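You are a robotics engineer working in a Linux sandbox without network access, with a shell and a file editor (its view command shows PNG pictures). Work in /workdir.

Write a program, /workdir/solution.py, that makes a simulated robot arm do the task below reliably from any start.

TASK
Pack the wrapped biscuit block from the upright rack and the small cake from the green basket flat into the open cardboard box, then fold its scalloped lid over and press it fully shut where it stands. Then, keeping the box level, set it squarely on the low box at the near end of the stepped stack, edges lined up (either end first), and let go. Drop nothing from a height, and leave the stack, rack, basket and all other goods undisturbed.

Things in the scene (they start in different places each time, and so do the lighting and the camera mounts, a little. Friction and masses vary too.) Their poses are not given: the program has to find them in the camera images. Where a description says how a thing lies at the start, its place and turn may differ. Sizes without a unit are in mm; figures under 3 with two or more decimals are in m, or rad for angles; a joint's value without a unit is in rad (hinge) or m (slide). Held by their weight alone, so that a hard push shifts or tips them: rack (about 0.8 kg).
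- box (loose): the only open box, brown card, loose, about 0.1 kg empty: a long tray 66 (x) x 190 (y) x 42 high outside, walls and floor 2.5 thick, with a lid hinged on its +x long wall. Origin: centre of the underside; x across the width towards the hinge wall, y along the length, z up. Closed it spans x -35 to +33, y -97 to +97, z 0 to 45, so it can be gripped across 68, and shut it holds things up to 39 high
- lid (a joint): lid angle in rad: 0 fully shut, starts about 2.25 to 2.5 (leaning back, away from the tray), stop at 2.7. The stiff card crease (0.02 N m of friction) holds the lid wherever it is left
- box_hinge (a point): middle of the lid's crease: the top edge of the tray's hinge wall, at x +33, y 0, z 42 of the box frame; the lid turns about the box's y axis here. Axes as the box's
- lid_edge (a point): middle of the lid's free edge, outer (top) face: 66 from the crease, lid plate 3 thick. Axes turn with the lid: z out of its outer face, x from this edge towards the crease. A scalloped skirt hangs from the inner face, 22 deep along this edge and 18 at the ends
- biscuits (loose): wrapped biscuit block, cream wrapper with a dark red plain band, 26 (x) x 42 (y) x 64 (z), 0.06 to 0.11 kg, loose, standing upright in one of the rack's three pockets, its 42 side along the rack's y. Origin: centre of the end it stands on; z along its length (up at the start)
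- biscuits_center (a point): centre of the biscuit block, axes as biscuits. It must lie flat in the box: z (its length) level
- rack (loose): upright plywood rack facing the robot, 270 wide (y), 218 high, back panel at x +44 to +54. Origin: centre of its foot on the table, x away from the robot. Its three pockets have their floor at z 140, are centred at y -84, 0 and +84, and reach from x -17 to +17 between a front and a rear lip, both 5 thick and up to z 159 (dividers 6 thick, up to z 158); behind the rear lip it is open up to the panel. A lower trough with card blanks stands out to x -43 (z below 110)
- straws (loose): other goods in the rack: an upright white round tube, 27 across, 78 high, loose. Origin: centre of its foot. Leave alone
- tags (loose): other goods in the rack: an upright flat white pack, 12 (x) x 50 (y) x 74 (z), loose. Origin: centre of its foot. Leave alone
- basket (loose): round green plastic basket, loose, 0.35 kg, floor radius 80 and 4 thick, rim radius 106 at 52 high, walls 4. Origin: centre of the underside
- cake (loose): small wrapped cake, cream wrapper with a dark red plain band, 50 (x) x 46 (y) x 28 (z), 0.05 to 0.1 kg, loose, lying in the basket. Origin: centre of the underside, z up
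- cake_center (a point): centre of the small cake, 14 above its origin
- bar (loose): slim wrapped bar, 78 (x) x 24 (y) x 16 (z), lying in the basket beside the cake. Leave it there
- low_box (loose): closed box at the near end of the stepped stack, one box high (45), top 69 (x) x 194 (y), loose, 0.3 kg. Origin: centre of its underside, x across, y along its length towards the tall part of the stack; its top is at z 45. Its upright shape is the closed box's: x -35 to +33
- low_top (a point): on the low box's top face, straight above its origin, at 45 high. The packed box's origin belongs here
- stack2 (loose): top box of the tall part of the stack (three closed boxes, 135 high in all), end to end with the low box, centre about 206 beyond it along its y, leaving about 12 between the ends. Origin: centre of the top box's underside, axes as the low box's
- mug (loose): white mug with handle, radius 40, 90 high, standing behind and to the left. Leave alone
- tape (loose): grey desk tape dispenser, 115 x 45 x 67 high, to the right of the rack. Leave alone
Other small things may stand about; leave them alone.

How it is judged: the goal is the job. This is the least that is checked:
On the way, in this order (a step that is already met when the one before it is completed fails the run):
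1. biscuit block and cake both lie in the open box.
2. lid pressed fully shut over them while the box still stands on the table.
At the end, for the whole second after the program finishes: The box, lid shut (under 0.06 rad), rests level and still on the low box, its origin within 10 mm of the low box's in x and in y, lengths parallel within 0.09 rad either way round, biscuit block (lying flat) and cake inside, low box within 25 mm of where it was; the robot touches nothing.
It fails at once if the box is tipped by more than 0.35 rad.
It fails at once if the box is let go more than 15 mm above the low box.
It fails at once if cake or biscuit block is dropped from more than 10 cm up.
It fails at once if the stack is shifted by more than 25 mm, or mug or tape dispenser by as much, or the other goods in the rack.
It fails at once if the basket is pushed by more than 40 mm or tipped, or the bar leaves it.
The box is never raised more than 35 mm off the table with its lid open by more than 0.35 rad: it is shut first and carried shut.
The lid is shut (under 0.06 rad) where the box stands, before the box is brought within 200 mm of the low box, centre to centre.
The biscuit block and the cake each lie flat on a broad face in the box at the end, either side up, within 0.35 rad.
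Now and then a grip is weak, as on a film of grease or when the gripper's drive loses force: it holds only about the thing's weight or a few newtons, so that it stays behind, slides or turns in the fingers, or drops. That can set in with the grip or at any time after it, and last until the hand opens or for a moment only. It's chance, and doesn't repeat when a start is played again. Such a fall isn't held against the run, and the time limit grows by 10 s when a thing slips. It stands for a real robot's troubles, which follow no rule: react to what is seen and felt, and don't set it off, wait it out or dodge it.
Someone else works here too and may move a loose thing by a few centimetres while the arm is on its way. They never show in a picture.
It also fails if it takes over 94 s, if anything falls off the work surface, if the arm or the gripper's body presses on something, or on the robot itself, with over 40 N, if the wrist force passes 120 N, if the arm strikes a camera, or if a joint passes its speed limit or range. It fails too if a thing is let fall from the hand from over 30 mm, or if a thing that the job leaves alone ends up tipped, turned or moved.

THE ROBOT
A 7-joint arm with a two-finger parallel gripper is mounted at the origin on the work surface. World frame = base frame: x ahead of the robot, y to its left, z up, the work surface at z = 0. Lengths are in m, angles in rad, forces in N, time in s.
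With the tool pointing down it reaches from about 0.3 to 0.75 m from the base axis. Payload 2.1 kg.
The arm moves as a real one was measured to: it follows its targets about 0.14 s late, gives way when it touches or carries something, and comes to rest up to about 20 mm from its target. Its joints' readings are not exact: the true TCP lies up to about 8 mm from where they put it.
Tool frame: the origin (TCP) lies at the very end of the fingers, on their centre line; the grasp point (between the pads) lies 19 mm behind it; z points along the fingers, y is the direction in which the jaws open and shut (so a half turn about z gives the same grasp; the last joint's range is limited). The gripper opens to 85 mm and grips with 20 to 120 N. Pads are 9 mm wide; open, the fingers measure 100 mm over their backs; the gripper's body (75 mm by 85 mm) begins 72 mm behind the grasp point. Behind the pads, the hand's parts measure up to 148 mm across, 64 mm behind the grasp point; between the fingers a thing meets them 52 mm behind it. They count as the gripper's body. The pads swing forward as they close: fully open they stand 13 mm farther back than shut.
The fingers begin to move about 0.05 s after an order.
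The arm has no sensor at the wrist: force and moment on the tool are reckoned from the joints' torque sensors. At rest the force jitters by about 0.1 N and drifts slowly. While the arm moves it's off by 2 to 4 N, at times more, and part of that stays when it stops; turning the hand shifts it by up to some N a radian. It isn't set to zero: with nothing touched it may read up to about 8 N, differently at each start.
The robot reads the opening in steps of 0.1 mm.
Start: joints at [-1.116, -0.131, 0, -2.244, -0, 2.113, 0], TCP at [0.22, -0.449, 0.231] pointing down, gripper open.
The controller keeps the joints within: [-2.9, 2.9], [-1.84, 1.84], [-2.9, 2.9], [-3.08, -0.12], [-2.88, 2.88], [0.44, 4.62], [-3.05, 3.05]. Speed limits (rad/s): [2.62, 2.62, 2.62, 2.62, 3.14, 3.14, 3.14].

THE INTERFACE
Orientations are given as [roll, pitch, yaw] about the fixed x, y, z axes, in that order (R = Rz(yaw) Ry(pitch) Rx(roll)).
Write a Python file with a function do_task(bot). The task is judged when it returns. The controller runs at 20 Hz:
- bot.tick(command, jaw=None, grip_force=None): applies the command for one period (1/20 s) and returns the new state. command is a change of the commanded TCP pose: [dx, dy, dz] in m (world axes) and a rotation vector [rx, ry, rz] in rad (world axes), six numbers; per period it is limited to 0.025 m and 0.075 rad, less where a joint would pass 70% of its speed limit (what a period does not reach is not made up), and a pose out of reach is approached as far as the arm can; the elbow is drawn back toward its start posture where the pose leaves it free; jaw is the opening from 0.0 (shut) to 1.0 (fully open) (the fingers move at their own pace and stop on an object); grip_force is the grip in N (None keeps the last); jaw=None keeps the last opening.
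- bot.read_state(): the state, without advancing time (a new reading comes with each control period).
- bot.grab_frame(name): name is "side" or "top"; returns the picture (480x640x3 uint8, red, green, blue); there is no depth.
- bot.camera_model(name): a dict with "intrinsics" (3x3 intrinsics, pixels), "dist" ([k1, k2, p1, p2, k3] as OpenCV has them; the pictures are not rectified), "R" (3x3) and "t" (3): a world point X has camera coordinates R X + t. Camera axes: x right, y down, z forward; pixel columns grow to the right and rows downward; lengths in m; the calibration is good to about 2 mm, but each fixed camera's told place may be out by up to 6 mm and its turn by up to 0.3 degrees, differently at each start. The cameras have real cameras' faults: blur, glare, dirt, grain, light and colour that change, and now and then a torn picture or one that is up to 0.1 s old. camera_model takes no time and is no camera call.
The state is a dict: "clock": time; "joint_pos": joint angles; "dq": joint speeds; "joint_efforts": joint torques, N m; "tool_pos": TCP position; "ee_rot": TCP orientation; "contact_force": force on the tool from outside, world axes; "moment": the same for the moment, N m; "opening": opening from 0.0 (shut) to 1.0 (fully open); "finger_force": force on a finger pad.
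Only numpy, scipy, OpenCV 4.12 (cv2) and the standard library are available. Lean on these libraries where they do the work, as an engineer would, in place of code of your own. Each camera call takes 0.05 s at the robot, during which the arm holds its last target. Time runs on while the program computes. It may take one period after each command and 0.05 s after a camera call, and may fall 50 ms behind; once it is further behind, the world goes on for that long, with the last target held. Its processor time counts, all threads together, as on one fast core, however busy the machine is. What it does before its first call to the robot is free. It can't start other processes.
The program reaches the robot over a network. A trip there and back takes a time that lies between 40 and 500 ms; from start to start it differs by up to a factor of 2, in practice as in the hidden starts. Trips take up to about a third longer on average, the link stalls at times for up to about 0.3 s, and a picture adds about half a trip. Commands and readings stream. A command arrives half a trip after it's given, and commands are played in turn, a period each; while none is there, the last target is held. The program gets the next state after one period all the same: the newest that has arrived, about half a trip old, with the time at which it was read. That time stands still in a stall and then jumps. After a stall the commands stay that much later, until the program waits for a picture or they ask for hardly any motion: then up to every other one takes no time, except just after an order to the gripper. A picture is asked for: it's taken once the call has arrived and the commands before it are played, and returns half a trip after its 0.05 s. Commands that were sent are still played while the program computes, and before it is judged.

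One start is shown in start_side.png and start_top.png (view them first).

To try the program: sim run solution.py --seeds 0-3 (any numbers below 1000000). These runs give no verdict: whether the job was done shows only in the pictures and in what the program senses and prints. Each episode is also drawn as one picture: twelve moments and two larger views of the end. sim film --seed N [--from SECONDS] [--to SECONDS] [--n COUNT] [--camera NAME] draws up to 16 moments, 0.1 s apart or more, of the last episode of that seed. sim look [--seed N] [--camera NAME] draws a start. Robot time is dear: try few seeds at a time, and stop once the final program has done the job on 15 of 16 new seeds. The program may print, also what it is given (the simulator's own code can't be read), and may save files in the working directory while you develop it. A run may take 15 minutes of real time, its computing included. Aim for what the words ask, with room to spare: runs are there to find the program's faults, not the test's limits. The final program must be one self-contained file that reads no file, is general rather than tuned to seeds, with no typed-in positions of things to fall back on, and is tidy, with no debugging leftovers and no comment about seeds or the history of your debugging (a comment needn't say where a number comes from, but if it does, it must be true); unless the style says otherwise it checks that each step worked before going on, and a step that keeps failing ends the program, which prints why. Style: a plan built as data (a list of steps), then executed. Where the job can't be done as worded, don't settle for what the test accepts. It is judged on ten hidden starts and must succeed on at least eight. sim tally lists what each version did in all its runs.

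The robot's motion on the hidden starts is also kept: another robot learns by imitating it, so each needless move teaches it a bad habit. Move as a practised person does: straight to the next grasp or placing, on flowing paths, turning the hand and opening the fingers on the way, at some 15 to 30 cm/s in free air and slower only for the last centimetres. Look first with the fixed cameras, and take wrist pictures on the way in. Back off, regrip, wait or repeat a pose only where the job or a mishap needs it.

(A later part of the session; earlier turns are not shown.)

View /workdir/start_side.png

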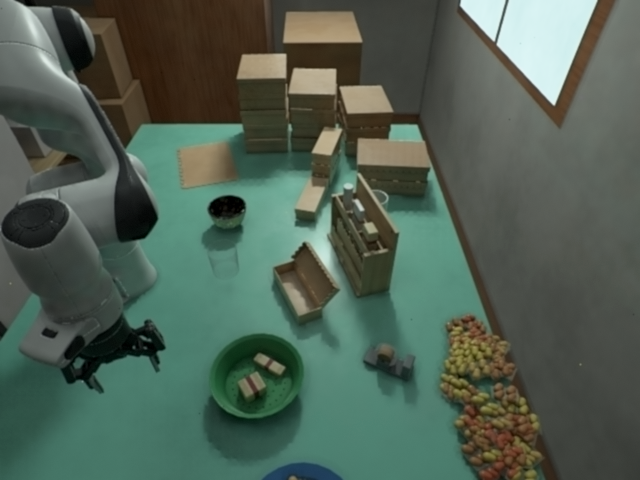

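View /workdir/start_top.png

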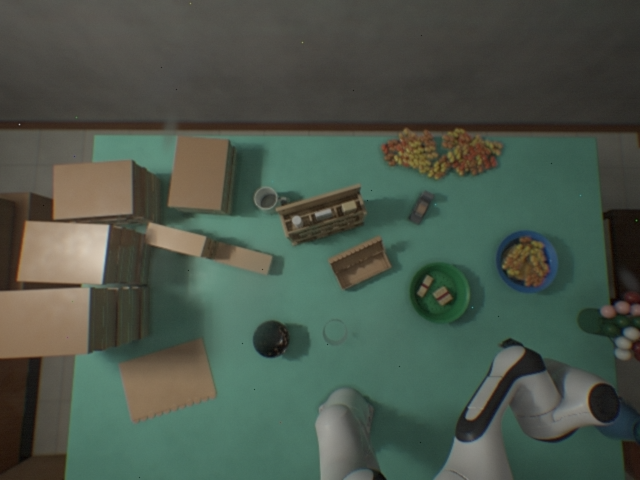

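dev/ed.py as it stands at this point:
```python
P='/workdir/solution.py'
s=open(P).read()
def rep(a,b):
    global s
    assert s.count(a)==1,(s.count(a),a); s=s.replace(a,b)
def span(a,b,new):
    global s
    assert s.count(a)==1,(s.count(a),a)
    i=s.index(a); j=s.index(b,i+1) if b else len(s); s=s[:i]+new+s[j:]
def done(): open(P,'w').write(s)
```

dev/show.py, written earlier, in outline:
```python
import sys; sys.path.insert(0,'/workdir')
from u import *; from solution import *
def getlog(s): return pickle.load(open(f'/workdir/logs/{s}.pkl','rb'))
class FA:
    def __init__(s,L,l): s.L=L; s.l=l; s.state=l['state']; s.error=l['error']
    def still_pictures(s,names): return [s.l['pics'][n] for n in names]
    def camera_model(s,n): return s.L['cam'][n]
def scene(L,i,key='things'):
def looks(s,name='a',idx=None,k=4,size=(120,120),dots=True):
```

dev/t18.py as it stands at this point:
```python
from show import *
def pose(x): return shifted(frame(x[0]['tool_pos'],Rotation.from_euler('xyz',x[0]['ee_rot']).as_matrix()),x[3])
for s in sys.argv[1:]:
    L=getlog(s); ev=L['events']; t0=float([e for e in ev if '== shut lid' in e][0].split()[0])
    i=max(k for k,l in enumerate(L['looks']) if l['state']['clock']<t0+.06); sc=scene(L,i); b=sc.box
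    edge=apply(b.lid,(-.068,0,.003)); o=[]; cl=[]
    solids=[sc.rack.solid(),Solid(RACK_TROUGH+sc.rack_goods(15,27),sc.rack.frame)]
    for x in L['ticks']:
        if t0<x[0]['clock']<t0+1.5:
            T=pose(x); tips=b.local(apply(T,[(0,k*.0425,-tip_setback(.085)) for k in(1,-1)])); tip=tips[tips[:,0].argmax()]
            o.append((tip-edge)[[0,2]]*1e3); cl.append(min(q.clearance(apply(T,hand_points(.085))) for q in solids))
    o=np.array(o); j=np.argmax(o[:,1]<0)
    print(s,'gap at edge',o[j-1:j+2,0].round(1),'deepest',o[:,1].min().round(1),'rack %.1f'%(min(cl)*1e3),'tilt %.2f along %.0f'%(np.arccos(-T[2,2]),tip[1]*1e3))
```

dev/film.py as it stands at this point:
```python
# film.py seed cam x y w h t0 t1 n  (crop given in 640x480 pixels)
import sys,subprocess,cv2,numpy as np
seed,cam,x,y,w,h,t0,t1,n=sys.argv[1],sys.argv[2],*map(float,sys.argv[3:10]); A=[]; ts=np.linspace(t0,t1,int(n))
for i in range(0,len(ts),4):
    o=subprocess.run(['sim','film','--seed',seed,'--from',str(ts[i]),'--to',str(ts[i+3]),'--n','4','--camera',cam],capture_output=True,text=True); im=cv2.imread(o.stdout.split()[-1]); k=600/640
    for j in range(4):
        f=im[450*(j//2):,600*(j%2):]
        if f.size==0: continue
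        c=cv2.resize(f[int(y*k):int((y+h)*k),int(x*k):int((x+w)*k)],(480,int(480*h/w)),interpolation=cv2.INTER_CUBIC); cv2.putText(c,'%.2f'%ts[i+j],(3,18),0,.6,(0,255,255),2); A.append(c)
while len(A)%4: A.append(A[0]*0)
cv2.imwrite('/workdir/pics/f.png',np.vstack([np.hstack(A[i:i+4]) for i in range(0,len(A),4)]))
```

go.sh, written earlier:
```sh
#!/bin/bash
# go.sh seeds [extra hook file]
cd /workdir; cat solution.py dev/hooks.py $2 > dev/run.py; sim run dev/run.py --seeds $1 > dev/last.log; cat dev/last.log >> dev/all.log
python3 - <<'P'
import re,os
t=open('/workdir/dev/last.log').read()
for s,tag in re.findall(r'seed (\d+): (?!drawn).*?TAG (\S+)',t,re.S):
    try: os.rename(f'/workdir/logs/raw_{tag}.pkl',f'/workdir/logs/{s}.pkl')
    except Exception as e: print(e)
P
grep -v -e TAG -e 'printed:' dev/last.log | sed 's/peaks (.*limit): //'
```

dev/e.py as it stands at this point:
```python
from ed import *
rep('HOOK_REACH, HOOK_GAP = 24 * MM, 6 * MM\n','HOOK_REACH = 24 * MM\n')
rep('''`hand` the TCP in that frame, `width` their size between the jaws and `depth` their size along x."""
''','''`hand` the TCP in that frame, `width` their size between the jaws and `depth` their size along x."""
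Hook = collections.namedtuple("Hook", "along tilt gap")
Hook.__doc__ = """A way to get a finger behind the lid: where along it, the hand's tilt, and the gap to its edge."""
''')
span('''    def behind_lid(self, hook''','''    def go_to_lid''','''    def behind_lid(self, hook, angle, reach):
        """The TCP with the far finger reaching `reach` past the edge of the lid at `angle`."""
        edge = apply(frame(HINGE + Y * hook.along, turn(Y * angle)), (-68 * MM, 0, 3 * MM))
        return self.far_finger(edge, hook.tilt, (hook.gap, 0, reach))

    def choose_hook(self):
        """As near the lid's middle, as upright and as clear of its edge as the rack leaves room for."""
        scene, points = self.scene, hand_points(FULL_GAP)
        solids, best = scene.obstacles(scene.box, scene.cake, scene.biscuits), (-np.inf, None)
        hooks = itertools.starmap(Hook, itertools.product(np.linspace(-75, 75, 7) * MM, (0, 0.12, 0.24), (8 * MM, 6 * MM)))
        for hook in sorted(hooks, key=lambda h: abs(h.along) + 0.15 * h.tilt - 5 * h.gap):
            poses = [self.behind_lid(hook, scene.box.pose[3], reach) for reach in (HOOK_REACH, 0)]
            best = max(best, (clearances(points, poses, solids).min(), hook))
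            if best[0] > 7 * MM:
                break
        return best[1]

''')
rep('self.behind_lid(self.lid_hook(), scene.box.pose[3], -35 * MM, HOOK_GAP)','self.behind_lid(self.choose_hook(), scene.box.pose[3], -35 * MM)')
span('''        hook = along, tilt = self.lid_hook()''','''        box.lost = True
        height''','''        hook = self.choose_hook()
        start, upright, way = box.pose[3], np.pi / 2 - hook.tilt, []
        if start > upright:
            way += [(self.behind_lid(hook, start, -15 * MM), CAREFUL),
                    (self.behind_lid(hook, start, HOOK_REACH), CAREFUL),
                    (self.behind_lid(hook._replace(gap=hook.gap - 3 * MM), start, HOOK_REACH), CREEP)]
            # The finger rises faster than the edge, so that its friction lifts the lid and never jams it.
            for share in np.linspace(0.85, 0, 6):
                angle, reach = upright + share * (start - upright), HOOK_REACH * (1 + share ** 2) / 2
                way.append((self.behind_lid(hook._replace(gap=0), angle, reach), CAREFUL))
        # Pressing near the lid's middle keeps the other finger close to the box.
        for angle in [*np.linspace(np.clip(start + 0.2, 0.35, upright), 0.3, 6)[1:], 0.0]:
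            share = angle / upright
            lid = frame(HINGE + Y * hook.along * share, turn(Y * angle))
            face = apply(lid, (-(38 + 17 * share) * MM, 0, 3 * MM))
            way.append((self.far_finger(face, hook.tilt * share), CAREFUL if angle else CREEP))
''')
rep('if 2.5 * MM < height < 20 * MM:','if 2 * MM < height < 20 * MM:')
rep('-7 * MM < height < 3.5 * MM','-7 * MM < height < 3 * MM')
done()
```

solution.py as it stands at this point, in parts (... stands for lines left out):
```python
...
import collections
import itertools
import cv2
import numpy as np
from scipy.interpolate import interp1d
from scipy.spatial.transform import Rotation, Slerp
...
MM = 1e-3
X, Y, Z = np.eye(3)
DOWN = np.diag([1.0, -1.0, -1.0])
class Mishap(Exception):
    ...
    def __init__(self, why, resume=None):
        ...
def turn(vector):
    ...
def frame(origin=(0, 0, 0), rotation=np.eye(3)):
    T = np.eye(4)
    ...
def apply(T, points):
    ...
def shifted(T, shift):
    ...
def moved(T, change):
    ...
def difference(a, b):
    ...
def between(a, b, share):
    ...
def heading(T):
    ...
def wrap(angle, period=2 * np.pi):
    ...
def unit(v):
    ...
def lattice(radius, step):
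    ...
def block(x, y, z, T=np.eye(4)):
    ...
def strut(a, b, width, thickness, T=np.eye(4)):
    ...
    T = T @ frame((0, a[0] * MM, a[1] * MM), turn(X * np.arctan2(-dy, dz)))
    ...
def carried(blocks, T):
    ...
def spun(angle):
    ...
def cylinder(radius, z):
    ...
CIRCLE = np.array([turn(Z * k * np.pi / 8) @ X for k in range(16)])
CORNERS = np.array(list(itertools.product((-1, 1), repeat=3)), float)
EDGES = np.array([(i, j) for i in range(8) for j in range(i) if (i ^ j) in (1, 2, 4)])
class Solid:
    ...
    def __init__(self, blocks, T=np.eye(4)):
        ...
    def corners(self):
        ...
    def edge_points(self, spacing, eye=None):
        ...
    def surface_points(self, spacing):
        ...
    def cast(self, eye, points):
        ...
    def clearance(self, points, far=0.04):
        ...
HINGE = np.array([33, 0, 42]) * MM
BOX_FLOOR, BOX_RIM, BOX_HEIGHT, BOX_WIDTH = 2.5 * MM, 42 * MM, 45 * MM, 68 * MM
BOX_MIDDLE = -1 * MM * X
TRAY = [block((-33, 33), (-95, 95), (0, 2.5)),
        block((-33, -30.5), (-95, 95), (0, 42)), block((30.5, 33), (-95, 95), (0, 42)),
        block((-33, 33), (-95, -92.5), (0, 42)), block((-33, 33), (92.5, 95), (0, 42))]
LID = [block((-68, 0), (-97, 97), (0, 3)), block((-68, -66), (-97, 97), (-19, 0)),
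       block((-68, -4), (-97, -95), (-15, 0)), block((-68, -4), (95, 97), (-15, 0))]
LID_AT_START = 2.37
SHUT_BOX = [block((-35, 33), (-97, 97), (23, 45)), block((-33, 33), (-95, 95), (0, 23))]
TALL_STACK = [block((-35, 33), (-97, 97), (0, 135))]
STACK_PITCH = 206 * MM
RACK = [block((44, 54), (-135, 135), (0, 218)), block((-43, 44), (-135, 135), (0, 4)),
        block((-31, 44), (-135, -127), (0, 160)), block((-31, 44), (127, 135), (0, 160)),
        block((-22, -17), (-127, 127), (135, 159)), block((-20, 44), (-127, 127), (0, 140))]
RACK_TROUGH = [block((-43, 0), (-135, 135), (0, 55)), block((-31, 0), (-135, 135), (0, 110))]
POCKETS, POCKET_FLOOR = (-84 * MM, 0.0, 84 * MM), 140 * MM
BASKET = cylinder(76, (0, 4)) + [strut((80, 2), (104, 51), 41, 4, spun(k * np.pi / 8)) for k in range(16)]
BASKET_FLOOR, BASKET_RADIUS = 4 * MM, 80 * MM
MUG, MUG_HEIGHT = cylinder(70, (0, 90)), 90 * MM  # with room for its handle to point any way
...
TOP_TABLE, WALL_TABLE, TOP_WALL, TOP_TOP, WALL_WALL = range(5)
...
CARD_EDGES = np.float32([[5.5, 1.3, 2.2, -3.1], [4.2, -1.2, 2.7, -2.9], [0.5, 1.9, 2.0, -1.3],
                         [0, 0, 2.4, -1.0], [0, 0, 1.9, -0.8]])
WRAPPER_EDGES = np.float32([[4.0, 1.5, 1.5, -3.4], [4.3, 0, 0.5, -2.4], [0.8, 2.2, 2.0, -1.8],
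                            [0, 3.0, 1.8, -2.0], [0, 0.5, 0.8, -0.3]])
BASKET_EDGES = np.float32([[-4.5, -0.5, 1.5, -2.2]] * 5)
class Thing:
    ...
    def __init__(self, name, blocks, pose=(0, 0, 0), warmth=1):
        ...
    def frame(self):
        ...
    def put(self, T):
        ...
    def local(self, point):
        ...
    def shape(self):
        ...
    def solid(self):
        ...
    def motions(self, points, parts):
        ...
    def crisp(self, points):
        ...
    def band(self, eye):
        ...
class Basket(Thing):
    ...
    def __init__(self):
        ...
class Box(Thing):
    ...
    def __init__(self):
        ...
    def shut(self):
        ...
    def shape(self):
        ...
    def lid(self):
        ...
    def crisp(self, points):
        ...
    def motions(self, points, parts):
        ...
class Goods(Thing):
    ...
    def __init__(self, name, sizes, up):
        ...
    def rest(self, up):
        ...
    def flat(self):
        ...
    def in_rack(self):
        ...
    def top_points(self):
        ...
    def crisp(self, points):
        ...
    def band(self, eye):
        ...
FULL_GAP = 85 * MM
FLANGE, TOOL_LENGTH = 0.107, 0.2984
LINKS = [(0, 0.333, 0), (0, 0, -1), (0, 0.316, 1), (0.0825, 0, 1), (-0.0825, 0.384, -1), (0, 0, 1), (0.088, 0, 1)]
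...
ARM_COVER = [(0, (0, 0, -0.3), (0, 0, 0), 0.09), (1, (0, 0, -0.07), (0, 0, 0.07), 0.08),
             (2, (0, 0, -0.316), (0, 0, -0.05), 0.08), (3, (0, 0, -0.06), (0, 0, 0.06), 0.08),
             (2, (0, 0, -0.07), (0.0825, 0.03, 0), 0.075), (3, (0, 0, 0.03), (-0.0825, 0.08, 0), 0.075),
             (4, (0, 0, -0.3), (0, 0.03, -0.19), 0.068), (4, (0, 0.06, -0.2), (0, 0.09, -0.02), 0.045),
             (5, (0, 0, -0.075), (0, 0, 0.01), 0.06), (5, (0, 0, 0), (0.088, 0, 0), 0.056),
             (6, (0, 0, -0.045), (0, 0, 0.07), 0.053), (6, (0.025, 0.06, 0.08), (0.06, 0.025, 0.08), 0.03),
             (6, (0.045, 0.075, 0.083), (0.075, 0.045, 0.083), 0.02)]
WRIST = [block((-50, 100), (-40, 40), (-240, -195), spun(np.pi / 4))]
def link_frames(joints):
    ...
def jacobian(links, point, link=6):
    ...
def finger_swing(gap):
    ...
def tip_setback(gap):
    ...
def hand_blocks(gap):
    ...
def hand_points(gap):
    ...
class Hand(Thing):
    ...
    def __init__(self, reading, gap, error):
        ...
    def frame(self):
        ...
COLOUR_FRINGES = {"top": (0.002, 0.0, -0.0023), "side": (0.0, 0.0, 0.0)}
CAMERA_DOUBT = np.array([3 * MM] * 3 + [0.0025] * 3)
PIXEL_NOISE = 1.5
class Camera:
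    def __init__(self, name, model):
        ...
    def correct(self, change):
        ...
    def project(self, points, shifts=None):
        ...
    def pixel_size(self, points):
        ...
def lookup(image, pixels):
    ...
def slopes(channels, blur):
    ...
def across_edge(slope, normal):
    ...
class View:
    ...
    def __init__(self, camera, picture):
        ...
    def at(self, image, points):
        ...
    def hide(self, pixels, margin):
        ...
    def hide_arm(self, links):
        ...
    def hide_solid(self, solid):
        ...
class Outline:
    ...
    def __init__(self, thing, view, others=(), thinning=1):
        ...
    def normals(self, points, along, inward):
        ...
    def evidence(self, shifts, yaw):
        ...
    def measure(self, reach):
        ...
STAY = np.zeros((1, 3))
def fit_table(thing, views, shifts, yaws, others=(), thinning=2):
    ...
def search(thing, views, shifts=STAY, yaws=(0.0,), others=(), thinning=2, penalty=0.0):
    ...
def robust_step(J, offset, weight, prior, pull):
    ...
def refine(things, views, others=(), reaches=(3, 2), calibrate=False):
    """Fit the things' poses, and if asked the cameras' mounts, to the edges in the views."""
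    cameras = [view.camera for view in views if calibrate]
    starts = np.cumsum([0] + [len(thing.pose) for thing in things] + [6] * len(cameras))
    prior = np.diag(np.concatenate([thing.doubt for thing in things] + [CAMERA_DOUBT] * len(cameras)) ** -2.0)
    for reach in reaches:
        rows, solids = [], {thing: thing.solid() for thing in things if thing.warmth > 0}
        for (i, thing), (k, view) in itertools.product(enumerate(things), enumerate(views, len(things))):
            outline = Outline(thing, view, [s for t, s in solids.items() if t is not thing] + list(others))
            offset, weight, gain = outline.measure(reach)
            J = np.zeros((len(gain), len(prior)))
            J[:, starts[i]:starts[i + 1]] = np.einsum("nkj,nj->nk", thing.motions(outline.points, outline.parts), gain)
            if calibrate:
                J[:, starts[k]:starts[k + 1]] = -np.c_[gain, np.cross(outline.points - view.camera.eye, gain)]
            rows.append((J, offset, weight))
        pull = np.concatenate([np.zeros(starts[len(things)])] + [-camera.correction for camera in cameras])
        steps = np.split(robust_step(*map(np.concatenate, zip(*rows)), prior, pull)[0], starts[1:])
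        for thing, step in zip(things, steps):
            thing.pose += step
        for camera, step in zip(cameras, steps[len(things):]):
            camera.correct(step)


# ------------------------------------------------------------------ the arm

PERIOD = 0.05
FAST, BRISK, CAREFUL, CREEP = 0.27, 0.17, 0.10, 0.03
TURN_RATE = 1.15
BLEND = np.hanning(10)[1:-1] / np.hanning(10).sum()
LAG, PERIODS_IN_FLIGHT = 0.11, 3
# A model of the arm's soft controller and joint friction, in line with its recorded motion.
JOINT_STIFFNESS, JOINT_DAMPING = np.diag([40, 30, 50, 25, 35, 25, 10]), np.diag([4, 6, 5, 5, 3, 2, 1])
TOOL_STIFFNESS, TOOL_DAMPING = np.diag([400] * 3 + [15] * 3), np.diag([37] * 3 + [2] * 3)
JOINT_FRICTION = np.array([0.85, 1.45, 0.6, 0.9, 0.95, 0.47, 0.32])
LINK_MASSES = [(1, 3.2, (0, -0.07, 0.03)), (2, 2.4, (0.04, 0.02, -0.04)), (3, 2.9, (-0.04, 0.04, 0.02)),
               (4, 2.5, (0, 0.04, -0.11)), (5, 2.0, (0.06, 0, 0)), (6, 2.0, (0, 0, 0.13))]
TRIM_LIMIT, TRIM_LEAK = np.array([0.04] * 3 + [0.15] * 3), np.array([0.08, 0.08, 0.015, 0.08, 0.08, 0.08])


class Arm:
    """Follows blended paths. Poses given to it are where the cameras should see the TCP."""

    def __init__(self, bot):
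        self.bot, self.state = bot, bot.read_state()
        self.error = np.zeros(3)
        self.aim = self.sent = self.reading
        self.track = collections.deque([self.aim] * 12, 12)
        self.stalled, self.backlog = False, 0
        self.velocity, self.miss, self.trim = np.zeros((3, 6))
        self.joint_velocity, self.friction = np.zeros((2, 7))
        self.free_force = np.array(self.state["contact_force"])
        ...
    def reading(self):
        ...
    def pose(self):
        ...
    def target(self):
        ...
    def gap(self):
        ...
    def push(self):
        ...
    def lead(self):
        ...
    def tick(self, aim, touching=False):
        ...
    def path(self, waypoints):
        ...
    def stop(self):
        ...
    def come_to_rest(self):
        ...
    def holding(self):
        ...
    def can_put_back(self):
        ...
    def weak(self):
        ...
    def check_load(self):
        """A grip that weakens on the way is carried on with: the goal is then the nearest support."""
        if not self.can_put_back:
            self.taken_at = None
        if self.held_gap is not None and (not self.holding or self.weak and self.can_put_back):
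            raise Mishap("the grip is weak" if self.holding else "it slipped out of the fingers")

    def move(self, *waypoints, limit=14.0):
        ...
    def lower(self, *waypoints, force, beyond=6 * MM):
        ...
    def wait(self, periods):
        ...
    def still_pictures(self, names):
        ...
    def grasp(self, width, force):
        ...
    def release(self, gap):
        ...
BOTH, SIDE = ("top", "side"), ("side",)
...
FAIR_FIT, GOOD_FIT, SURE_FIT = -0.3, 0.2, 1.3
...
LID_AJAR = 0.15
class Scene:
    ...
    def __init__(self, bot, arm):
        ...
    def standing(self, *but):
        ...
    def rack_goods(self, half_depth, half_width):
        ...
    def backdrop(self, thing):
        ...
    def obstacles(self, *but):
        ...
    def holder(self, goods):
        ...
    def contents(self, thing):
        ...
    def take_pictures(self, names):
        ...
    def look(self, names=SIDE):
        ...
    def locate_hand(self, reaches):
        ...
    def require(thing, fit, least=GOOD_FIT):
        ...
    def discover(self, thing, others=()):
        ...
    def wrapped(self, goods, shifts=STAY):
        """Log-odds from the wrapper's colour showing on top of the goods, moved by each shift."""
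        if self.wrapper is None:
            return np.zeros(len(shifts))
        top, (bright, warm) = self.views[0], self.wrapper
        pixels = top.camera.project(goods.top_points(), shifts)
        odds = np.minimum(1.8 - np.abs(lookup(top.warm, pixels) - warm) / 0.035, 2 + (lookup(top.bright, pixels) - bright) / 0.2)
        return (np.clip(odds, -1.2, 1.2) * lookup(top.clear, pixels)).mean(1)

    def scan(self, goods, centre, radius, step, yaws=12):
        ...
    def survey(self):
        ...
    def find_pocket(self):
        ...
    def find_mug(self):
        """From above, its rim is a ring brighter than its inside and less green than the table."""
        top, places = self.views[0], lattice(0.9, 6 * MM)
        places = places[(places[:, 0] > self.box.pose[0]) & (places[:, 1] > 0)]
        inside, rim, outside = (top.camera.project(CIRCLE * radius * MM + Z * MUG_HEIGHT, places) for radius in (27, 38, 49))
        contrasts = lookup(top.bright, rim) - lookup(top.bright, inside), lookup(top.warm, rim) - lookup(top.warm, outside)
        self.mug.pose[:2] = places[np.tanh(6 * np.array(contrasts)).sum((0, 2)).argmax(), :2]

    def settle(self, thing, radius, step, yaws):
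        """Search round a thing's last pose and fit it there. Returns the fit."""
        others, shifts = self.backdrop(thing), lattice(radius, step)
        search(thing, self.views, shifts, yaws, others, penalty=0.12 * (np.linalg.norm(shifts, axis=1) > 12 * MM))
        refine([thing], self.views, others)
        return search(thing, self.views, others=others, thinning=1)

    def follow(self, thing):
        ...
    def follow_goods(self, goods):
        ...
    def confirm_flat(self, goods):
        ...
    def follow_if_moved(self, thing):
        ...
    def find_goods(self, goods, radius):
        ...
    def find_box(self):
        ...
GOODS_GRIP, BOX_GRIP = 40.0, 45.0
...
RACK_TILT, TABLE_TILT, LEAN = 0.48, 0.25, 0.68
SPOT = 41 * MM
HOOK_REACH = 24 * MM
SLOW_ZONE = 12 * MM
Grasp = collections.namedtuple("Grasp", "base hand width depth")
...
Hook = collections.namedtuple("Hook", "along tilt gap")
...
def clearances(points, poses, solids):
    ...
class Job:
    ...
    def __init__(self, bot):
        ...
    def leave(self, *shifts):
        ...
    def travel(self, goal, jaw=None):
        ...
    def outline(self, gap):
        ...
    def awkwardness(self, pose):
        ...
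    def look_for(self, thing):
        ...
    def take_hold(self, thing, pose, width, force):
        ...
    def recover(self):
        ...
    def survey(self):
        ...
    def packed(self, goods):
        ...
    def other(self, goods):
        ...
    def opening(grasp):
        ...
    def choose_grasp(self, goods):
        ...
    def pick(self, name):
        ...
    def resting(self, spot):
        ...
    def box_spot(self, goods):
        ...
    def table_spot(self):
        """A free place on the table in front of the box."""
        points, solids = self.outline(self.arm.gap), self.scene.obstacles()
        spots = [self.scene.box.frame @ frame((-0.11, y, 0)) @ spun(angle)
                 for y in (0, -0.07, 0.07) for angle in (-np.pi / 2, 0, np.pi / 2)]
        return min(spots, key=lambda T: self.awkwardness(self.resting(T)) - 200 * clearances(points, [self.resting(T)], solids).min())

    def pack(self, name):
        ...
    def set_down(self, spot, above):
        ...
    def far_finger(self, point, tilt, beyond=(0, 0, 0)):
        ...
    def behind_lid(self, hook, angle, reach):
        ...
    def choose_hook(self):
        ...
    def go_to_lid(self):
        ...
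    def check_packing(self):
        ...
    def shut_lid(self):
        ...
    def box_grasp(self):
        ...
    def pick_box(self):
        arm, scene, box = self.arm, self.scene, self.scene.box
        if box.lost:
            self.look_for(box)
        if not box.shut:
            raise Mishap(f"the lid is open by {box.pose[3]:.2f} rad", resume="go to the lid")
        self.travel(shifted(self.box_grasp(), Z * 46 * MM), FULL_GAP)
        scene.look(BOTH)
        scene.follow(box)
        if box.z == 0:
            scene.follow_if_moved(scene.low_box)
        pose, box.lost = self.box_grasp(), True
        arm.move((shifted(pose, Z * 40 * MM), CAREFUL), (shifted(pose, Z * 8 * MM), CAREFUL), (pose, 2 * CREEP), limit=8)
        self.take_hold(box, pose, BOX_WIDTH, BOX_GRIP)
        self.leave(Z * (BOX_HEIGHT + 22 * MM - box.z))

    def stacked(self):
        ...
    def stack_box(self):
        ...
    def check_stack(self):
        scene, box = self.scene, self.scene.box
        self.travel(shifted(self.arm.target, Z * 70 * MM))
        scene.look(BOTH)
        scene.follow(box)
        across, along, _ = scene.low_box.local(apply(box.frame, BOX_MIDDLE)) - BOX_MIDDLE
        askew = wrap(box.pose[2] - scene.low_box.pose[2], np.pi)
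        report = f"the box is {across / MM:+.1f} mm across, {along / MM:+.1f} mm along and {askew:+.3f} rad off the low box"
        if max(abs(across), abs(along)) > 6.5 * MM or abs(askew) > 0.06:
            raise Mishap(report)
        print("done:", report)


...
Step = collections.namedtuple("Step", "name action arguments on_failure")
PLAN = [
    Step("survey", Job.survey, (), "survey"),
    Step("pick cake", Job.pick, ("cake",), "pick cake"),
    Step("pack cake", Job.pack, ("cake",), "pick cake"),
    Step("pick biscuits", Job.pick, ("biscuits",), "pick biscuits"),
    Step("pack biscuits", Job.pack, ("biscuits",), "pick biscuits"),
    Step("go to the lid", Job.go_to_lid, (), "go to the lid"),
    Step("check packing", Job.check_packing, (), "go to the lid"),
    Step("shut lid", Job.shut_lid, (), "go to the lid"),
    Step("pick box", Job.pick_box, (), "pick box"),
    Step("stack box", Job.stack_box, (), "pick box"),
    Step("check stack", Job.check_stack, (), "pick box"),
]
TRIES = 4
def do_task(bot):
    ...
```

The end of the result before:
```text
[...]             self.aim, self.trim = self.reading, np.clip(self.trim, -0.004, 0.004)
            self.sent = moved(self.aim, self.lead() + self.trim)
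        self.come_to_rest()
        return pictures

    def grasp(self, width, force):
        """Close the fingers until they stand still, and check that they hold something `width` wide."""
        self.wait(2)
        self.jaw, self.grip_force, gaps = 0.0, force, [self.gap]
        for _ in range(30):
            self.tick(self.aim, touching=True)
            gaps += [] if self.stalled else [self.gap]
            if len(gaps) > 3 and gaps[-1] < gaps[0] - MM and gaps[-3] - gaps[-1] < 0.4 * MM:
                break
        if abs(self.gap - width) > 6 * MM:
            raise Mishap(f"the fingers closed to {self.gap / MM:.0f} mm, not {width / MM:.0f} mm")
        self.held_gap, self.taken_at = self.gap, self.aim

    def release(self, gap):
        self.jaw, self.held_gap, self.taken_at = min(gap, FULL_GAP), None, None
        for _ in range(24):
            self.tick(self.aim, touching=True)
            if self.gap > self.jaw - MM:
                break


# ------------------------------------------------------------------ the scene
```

```bash
cd /workdir/dev && export OMP_NUM_THREADS=1 OPENBLAS_NUM_THREADS=1 && cat > e.py <<'E'
from ed import *
rep('''        odds = np.minimum(1.8 - np.abs(lookup(top.warm, pixels) - warm) / 0.035, 2 + (lookup(top.bright, pixels) - bright) / 0.2)
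''','''        hue, shade = lookup(top.warm, pixels) - warm, lookup(top.bright, pixels) - bright
        odds = np.minimum(1.8 - np.abs(hue) / 0.035, 2 + shade / 0.2)
''')
span('''        inside, rim, outside = (top.camera''','''    def settle''','''        inside, rim, outside = (top.camera.project(CIRCLE * radius * MM + Z * MUG_HEIGHT, places)
                                for radius in (27, 38, 49))
        brighter = np.tanh(6 * (lookup(top.bright, rim) - lookup(top.bright, inside)))
        redder = np.tanh(6 * (lookup(top.warm, rim) - lookup(top.warm, outside)))
        self.mug.pose[:2] = places[(brighter + redder).sum(1).argmax(), :2]

''')
rep('''        return min(spots, key=lambda T: self.awkwardness(self.resting(T)) - 200 * clearances(points, [self.resting(T)], solids).min())
''','''        costs = [self.awkwardness(T) - 200 * clearances(points, [T], solids).min() for T in map(self.resting, spots)]
        return spots[np.argmin(costs)]
''')
rep('''        hooks = itertools.starmap(Hook, itertools.product(np.linspace(-75, 75, 7) * MM, (0, 0.12, 0.24), (8 * MM, 6 * MM)))
''','''        hooks = [Hook(along * MM, tilt, gap * MM)
                 for along in range(-75, 76, 25) for tilt in (0.0, 0.12, 0.24) for gap in (8, 6)]
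''')
rep('''        arm.move((shifted(pose, Z * 40 * MM), CAREFUL), (shifted(pose, Z * 8 * MM), CAREFUL), (pose, 2 * CREEP), limit=8)
''','''        arm.move((shifted(pose, Z * 40 * MM), CAREFUL), (shifted(pose, Z * 8 * MM), CAREFUL),
                 (pose, 2 * CREEP), limit=8)
''')
rep('''        report = f"the box is {across / MM:+.1f} mm across, {along / MM:+.1f} mm along and {askew:+.3f} rad off the low box"
''','''        report = (f"the shut box is off the low box by {across / MM:+.1f} mm across, "
                  f"{along / MM:+.1f} mm along and {askew:+.3f} rad")
''')
rep('''        """A grip that weakens on the way is carried on with: the goal is then the nearest support."""''',
'''        """Notice a lost load, or a weak grip while the load can still be put back. Once under way,
        the nearest safe support for a weakly held load is its goal."""''')
rep('''    """Follows blended paths. Poses given to it are where the cameras should see the TCP."""
''','''    """Follows blended paths. Poses given to it are where the cameras should see the TCP.

    `error` is the shift from the joints' reading to the cameras' view. `aim` is where the reading
    should go, `track` where it should have been lately, and `sent` the pose commanded so far.
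    """
''')
done()
E
python3 e.py; python3 - <<'E'
from show import *
for s in (8,10,11,12,20,21,22,23):
    L=getlog(s); o=[]
    for l in L['looks'][1:]:
        x=[x for x in L['ticks'] if x[0]['clock']<l['state']['clock']][-1]; st=l['state']
        d=difference(x[1],frame(st['tool_pos'],Rotation.from_euler('xyz',st['ee_rot']).as_matrix())); o.append('%.0f/%.0f'%tuple(np.linalg.norm(d.reshape(2,3),axis=1)*1e3))
    print(s,*o)
E
./go.sh 24-27; python3 show.py 24 25 26 27 | grep -v -e '== ' -e 'bar fit' -e 'hand err'; python3 t18.py 24 25 26 27
```

```text
8 4/9 1/5 4/9 4/8 2/4 5/4 3/6 2/3
10 6/7 6/5 1/4 2/8 9/10 5/4 5/11 4/1
11 3/17 2/8 5/5 5/12 8/13 4/5 2/2 3/3 2/5
12 3/9 3/11 3/6 3/10 5/11 5/3 5/6 3/5 2/3 5/6 2/4
20 1/13 4/9 5/6 1/9 3/11 5/6 4/8 2/2
21 3/11 1/4 7/9 3/12 6/11 5/7 3/8 2/2
22 3/11 3/6 3/10 1/10 8/16 4/5 4/11 2/1
23 3/7 2/7 2/8 5/12 8/9 4/4 5/10 2/1
seed 24: ran (29.79 s, 0.87 s of it while the program computed)
  {'wrist_N': 12.04, 'joint_speed': 0.47}; upsets: ['box was moved 35 mm at 5.8 s']
    done: the shut box is off the low box by +1.7 mm across, +0.5 mm along and -0.002 rad
seed 25: ran (29.62 s, 0.97 s of it while the program computed)
  {'wrist_N': 14.44, 'joint_speed': 0.46}
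    done: the shut box is off the low box by +3.1 mm across, -0.7 mm along and -0.005 rad
seed 26: ran (34.18 s, 1.2 s of it while the program computed)
  {'wrist_N': 15.93, 'joint_speed': 0.6}
    19.6 s, shut lid: the press ended +57 mm from the height of the shut lid
    done: the shut box is off the low box by +3.2 mm across, -0.2 mm along and +0.010 rad
seed 27: ran (30.41 s, 0.35 s of it while the program computed)
  {'wrist_N': 14.54, 'joint_speed': 0.43}; upsets: ['box was moved 32 mm at 2.3 s']
    done: the shut box is off the low box by +2.3 mm across, -0.8 mm along and -0.001 rad
seed 24 drawn, picture: /workdir/pics/film_42_24.png
seed 25 drawn, picture: /workdir/pics/film_42_25.png
seed 26 drawn, picture: /workdir/pics/film_42_26.png
seed 27 drawn, picture: /workdir/pics/film_42_27.png
4 run
seed 24
  2.9   cake fit 2.47 moved [-0.2  0.6] [0.011]
  4.4 grasp None gap 44.1 force 41.6 miss [ 1.6 -0.4  1.5  3.1 -6.1 -4.1]
  6.8   box fit 0.88 moved [-31.4 -14.5] [-0.001  0.015] lid 2.38
  8.4 lower -> 0.9 miss [ 0.3  0.7  0.9 -1.6 -0.7  3.3] push [-4.9  1.7  8.4]
 10.8   rack fit 2.36 moved [ 0.  -0.1] [-0.002]
 10.8   biscuit block fit 0.43 moved [-0.8  2. ] [0.021]
 12.3 grasp None gap 40.0 force 42.1 miss [ 1.3 -0.2  0.9 -2.8 -3.3  1.9]
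 14.9   box fit 0.76 moved [-0.7 -0.4] [0.007 0.017] lid 2.40
 16.3 lower -> 0.4 miss [-0.  -0.5  0.4  0.4  0.9  1. ] push [-1.4  0.   4.9]
 17.6   box fit 0.85 moved [ 0.7 -0.1] [-0.004 -0.026] lid 2.37
 17.6   confirm cake True [ 0.14 -0.81  0.05 -0.36  1.28] in box [ -0. -38.   2.]
 17.6   confirm biscuit block True [ 0.39 -1.24 -0.93 -1.21  0.99] in box [-2. 38.  2.]
 20.4 lower -> 0.5 miss [ 0.3 -0.8  0.5 -1.   1.4 -0.7] push [-7.3  0.  11.2]
 21.6   box fit 1.51 moved [-0.2  0.9] [0.005 0.   ] lid 0.00
 21.6   low box fit 4.18 moved [0.2 0.7] [-0.003]
 23.0 grasp None gap 66.8 force 49.4 miss [ 0.4 -0.2  1.5  0.  -1.8  0.3]
 27.1 lower -> 1.5 miss [ 0.8 -1.   1.5 -4.  -1.5  1.2] push [0.  0.  6.6]
 28.4   box fit 2.40 moved [ 1.8 -0. ] [-0.002  0.   ] lid 0.00
seed 25
  2.8   cake fit 2.13 moved [-0.9  0.3] [0.031]
  4.3 grasp None gap 48.1 force 42.3 miss [ 1.6  0.3 -0.8 -1.1  0.   2.1]
  6.7   box fit 1.16 moved [ 0.7 -0.8] [-0.001 -0.019] lid 2.24
  8.3 lower -> -0.4 miss [-0.4  0.  -0.4 -1.9 -2.   1. ] push [-1.9  0.6  8.1]
 10.8   rack fit 1.51 moved [-0.2 -0.1] [-0.001]
 10.8   biscuit block fit 3.57 moved [1.4 0.6] [-0.005]
 12.4 grasp None gap 40.0 force 43.0 miss [ 1.6  0.5  0.1  0.4 -2.4  1.9]
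 15.0   box fit 1.24 moved [-1.   0.5] [0.   0.02] lid 2.26
 16.4 lower -> 0.3 miss [-0.  -0.3  0.3  1.1  1.3  0.6] push [-0.9  1.5  4.5]
 17.8   box fit 1.44 moved [ 2.2 -0.9] [ 0.006 -0.046] lid 2.22
 17.8   confirm cake True [ 1.16 -0.59  0.27 -0.34  1.23] in box [ -9. -42.   2.]
 17.8   confirm biscuit block True [ 0.58 -0.65 -0.17 -0.38  1.82] in box [-2. 41.  2.]
 20.5 lower -> 0.4 miss [ 0.   0.8  0.4 -1.5  1.9  4. ] push [-8.4 -0.3 19. ]
 21.5   box fit 2.25 moved [-0.3  1.6] [-0.007  0.   ] lid 0.00
 21.5   low box fit 3.82 moved [0.2 0.3] [0.]
 23.0 grasp None gap 66.8 force 49.1 miss [ 0.5  0.6  0.6  0.4 -1.7  0.8]
 26.7 lower -> 0.9 miss [ 0.8 -1.6  0.9 -3.3 -0.4  0.2] push [-1.7 -1.5  7.8]
 28.2   box fit 1.87 moved [ 2.7 -1.6] [-0.005  0.   ] lid 0.00
seed 26
  2.7   cake fit 3.56 moved [0.  0.2] [0.001]
  4.3 grasp None gap 44.1 force 42.0 miss [ 0.9 -0.8  0.2 -4.2  0.8  3. ]
  6.9   box fit 0.60 moved [2.8 1.4] [-0.02   0.035] lid 2.53
  8.3 lower -> 0.9 miss [-0.2  0.2  0.9  1.1  0.3  1. ] push [-5.   0.1  9.1]
 10.7   rack fit 1.52 moved [-0.1 -0. ] [-0.001]
 10.7   biscuit block fit 1.29 moved [ 0.3 -0.1] [-0.021]
 12.2 grasp None gap 40.0 force 42.5 miss [ 1.4 -0.3  0.9 -2.8 -3.2  2. ]
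 15.2   box fit 0.57 moved [-0.9  2.5] [-0.003 -0.106] lid 2.43
 16.5 lower -> -0.9 miss [ 0.3 -1.5 -0.9  2.5  2.  -0.7] push [-2.9  1.6  5.7]
 18.0   box fit 0.77 moved [-1.3  1.9] [-0.003 -0.242] lid 2.18
 18.0   confirm cake True [ 0.88 -0.43  0.47  0.13  1.39] in box [ -1. -44.   2.]
 18.0   confirm biscuit block True [ 0.75 -0.71 -0.53 -0.57  1.78] in box [-1. 34.  2.]
 19.6 lower -> 57.5 miss [ 42.4  11.6  57.5   3.9 -25.4  -1.2] push [2.6 1.1 6.1]
 20.4   box fit 0.90 moved [-18.4 -13.7] [-0.019  0.   ] lid 0.00
 20.4   box fit 0.77 moved [-18.  -13.7] [-0.009  0.023] lid 0.72
 20.4   box fit 0.90 moved [-20.7 -14.4] [-0.026 -0.106] lid 2.08
 20.4   box fit 0.74 moved [-21.4 -14.9] [-0.028 -0.021] lid 2.28
 20.4   box fit 0.85 moved [-18.  -15.2] [-0.018 -0.066] lid 1.43
 21.8   box fit 0.13 moved [-12.3  -8.4] [0.007 0.   ] lid 0.00
 21.8   box fit 0.60 moved [-14.5  -6.5] [-0.018 -0.052] lid 0.65
 21.8   box fit 1.41 moved [-25.8 -15.4] [ 0.029 -0.054] lid 2.13
 21.8   box fit 1.17 moved [-19.2 -13.8] [-0.015 -0.094] lid 2.21
 21.8   box fit 1.22 moved [-16.  -13.2] [-0.001  0.101] lid 1.60
 23.0   box fit 1.14 moved [ 1.7 10.6] [-0.093 -0.09 ] lid 2.04
 25.5 lower -> 0.0 miss [ 0.6 -0.2  0.  -1.3  3.   1.9] push [-6.7  0.1 16.2]
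 26.6   box fit 1.22 moved [ 4.5 -6.8] [0.069 0.   ] lid 0.00
 26.6   low box fit 3.33 moved [0.1 0.1] [-0.]
 28.0 grasp None gap 66.8 force 48.9 miss [ 1.1 -0.9  0.3 -0.3  0.1 -1. ]
 31.4 lower -> 1.1 miss [ 0.1 -0.6  1.1 -0.9  1.7  0.8] push [-1.6 -0.7  8.2]
 32.8   box fit 1.99 moved [ 3.  -1.1] [0.01 0.  ] lid 0.00
seed 27
  2.5   cake fit 3.49 moved [0.2 0.6] [0.014]
  4.1 grasp None gap 48.1 force 42.1 miss [ 0.4 -1.6 -0.1 -3.7  0.1  5.3]
  6.6   box fit 0.73 moved [-27.6  18.8] [0.007 0.031] lid 2.48
  8.2 lower -> -0.1 miss [ 2.2  0.6 -0.1  1.6  0.4  0.9] push [-3.8  0.   7.2]
 10.9   rack fit 1.93 moved [-0.3 -0.1] [-0.001]
 10.9   biscuit block fit 0.59 moved [-0.4  0.9] [0.026]
 12.4 grasp None gap 40.0 force 42.4 miss [ 2.  -0.2  0.1 -3.7 -4.2  2.3]
 15.1   box fit 1.07 moved [ 0.4 -0.7] [-0.006 -0.009] lid 2.48
 16.5 lower -> -1.3 miss [-0.2 -1.2 -1.3  1.5  0.3  0.5] push [-0.7  3.7  7.2]
 18.0   box fit 1.35 moved [0.3 0.3] [ 0.    -0.008] lid 2.47
 18.0   confirm cake True [ 0.57 -0.78  0.29 -0.49  1.35] in box [ -3. -42.   2.]
 18.0   confirm biscuit block True [ 1.04 -0.72 -0.02 -0.08  1.63] in box [-1. 38.  2.]
 21.0 lower -> -0.9 miss [-0.1 -0.1 -0.9 -0.6  1.6  1.3] push [-8.9  0.3 15. ]
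 22.2   box fit 1.18 moved [1.  0.4] [-0.006  0.   ] lid 0.00
 22.2   low box fit 3.76 moved [-0.2  0.3] [-0.001]
 23.6 grasp None gap 66.8 force 49.8 miss [ 0.1  0.4  0.4 -0.  -0.7  3.3]
 27.5 lower -> 0.2 miss [ 1.2 -1.4  0.2 -2.3  0.5 -0.3] push [-4.1 -1.6  8.3]
 29.0   box fit 3.13 moved [ 2.3 -0.7] [-0.001  0.   ] lid 0.00
24 gap at edge [6.9 7.  7.1] deepest -20.5 rack 40.0 tilt 0.00 along 1
25 gap at edge [9.8 9.5 9.2] deepest -22.6 rack 12.9 tilt 0.00 along 2
26 gap at edge [6.9 6.8 7.8] deepest -16.1 rack 40.0 tilt 0.01 along -2
27 gap at edge [7.9 7.6 7.2] deepest -22.0 rack 32.3 tilt 0.01 along 1
```

```bash
cd /workdir/dev && export OMP_NUM_THREADS=1 OPENBLAS_NUM_THREADS=1 && python3 - <<'E'
from show import *
L=getlog(26); A=[]
for i in (0,2,4,5,6,7,8):
    sc=scene(L,i); l=L['looks'][i]; print(i,sc.box.pose)
    for v in sc.views:
        A.append(overlay(l['pics'][v.camera.name],v,[sc.box],k=4,size=(120,120),centre=sc.box.frame[:3,3]+Z*.05+X*.02)); cv2.putText(A[-1],str(i),(3,18),0,.6,(255,255,0),2)
save('a',grid(A,4))
E
python3 film.py 26 side 270 200 160 160 18.2 20.3 8
```

View /workdir/pics/a.png

View /workdir/pics/f.png

```text
0 [ 0.434 -0.005  0.343  2.497]
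2 [ 0.437 -0.004  0.323  2.532]
4 [ 0.436 -0.001  0.319  2.426]
5 [0.434 0.001 0.317 2.184]
6 [0.434 0.001 0.317 2.184]
7 [ 0.409 -0.014  0.346  2.13 ]
8 [ 0.41  -0.004  0.252  2.04 ]
```

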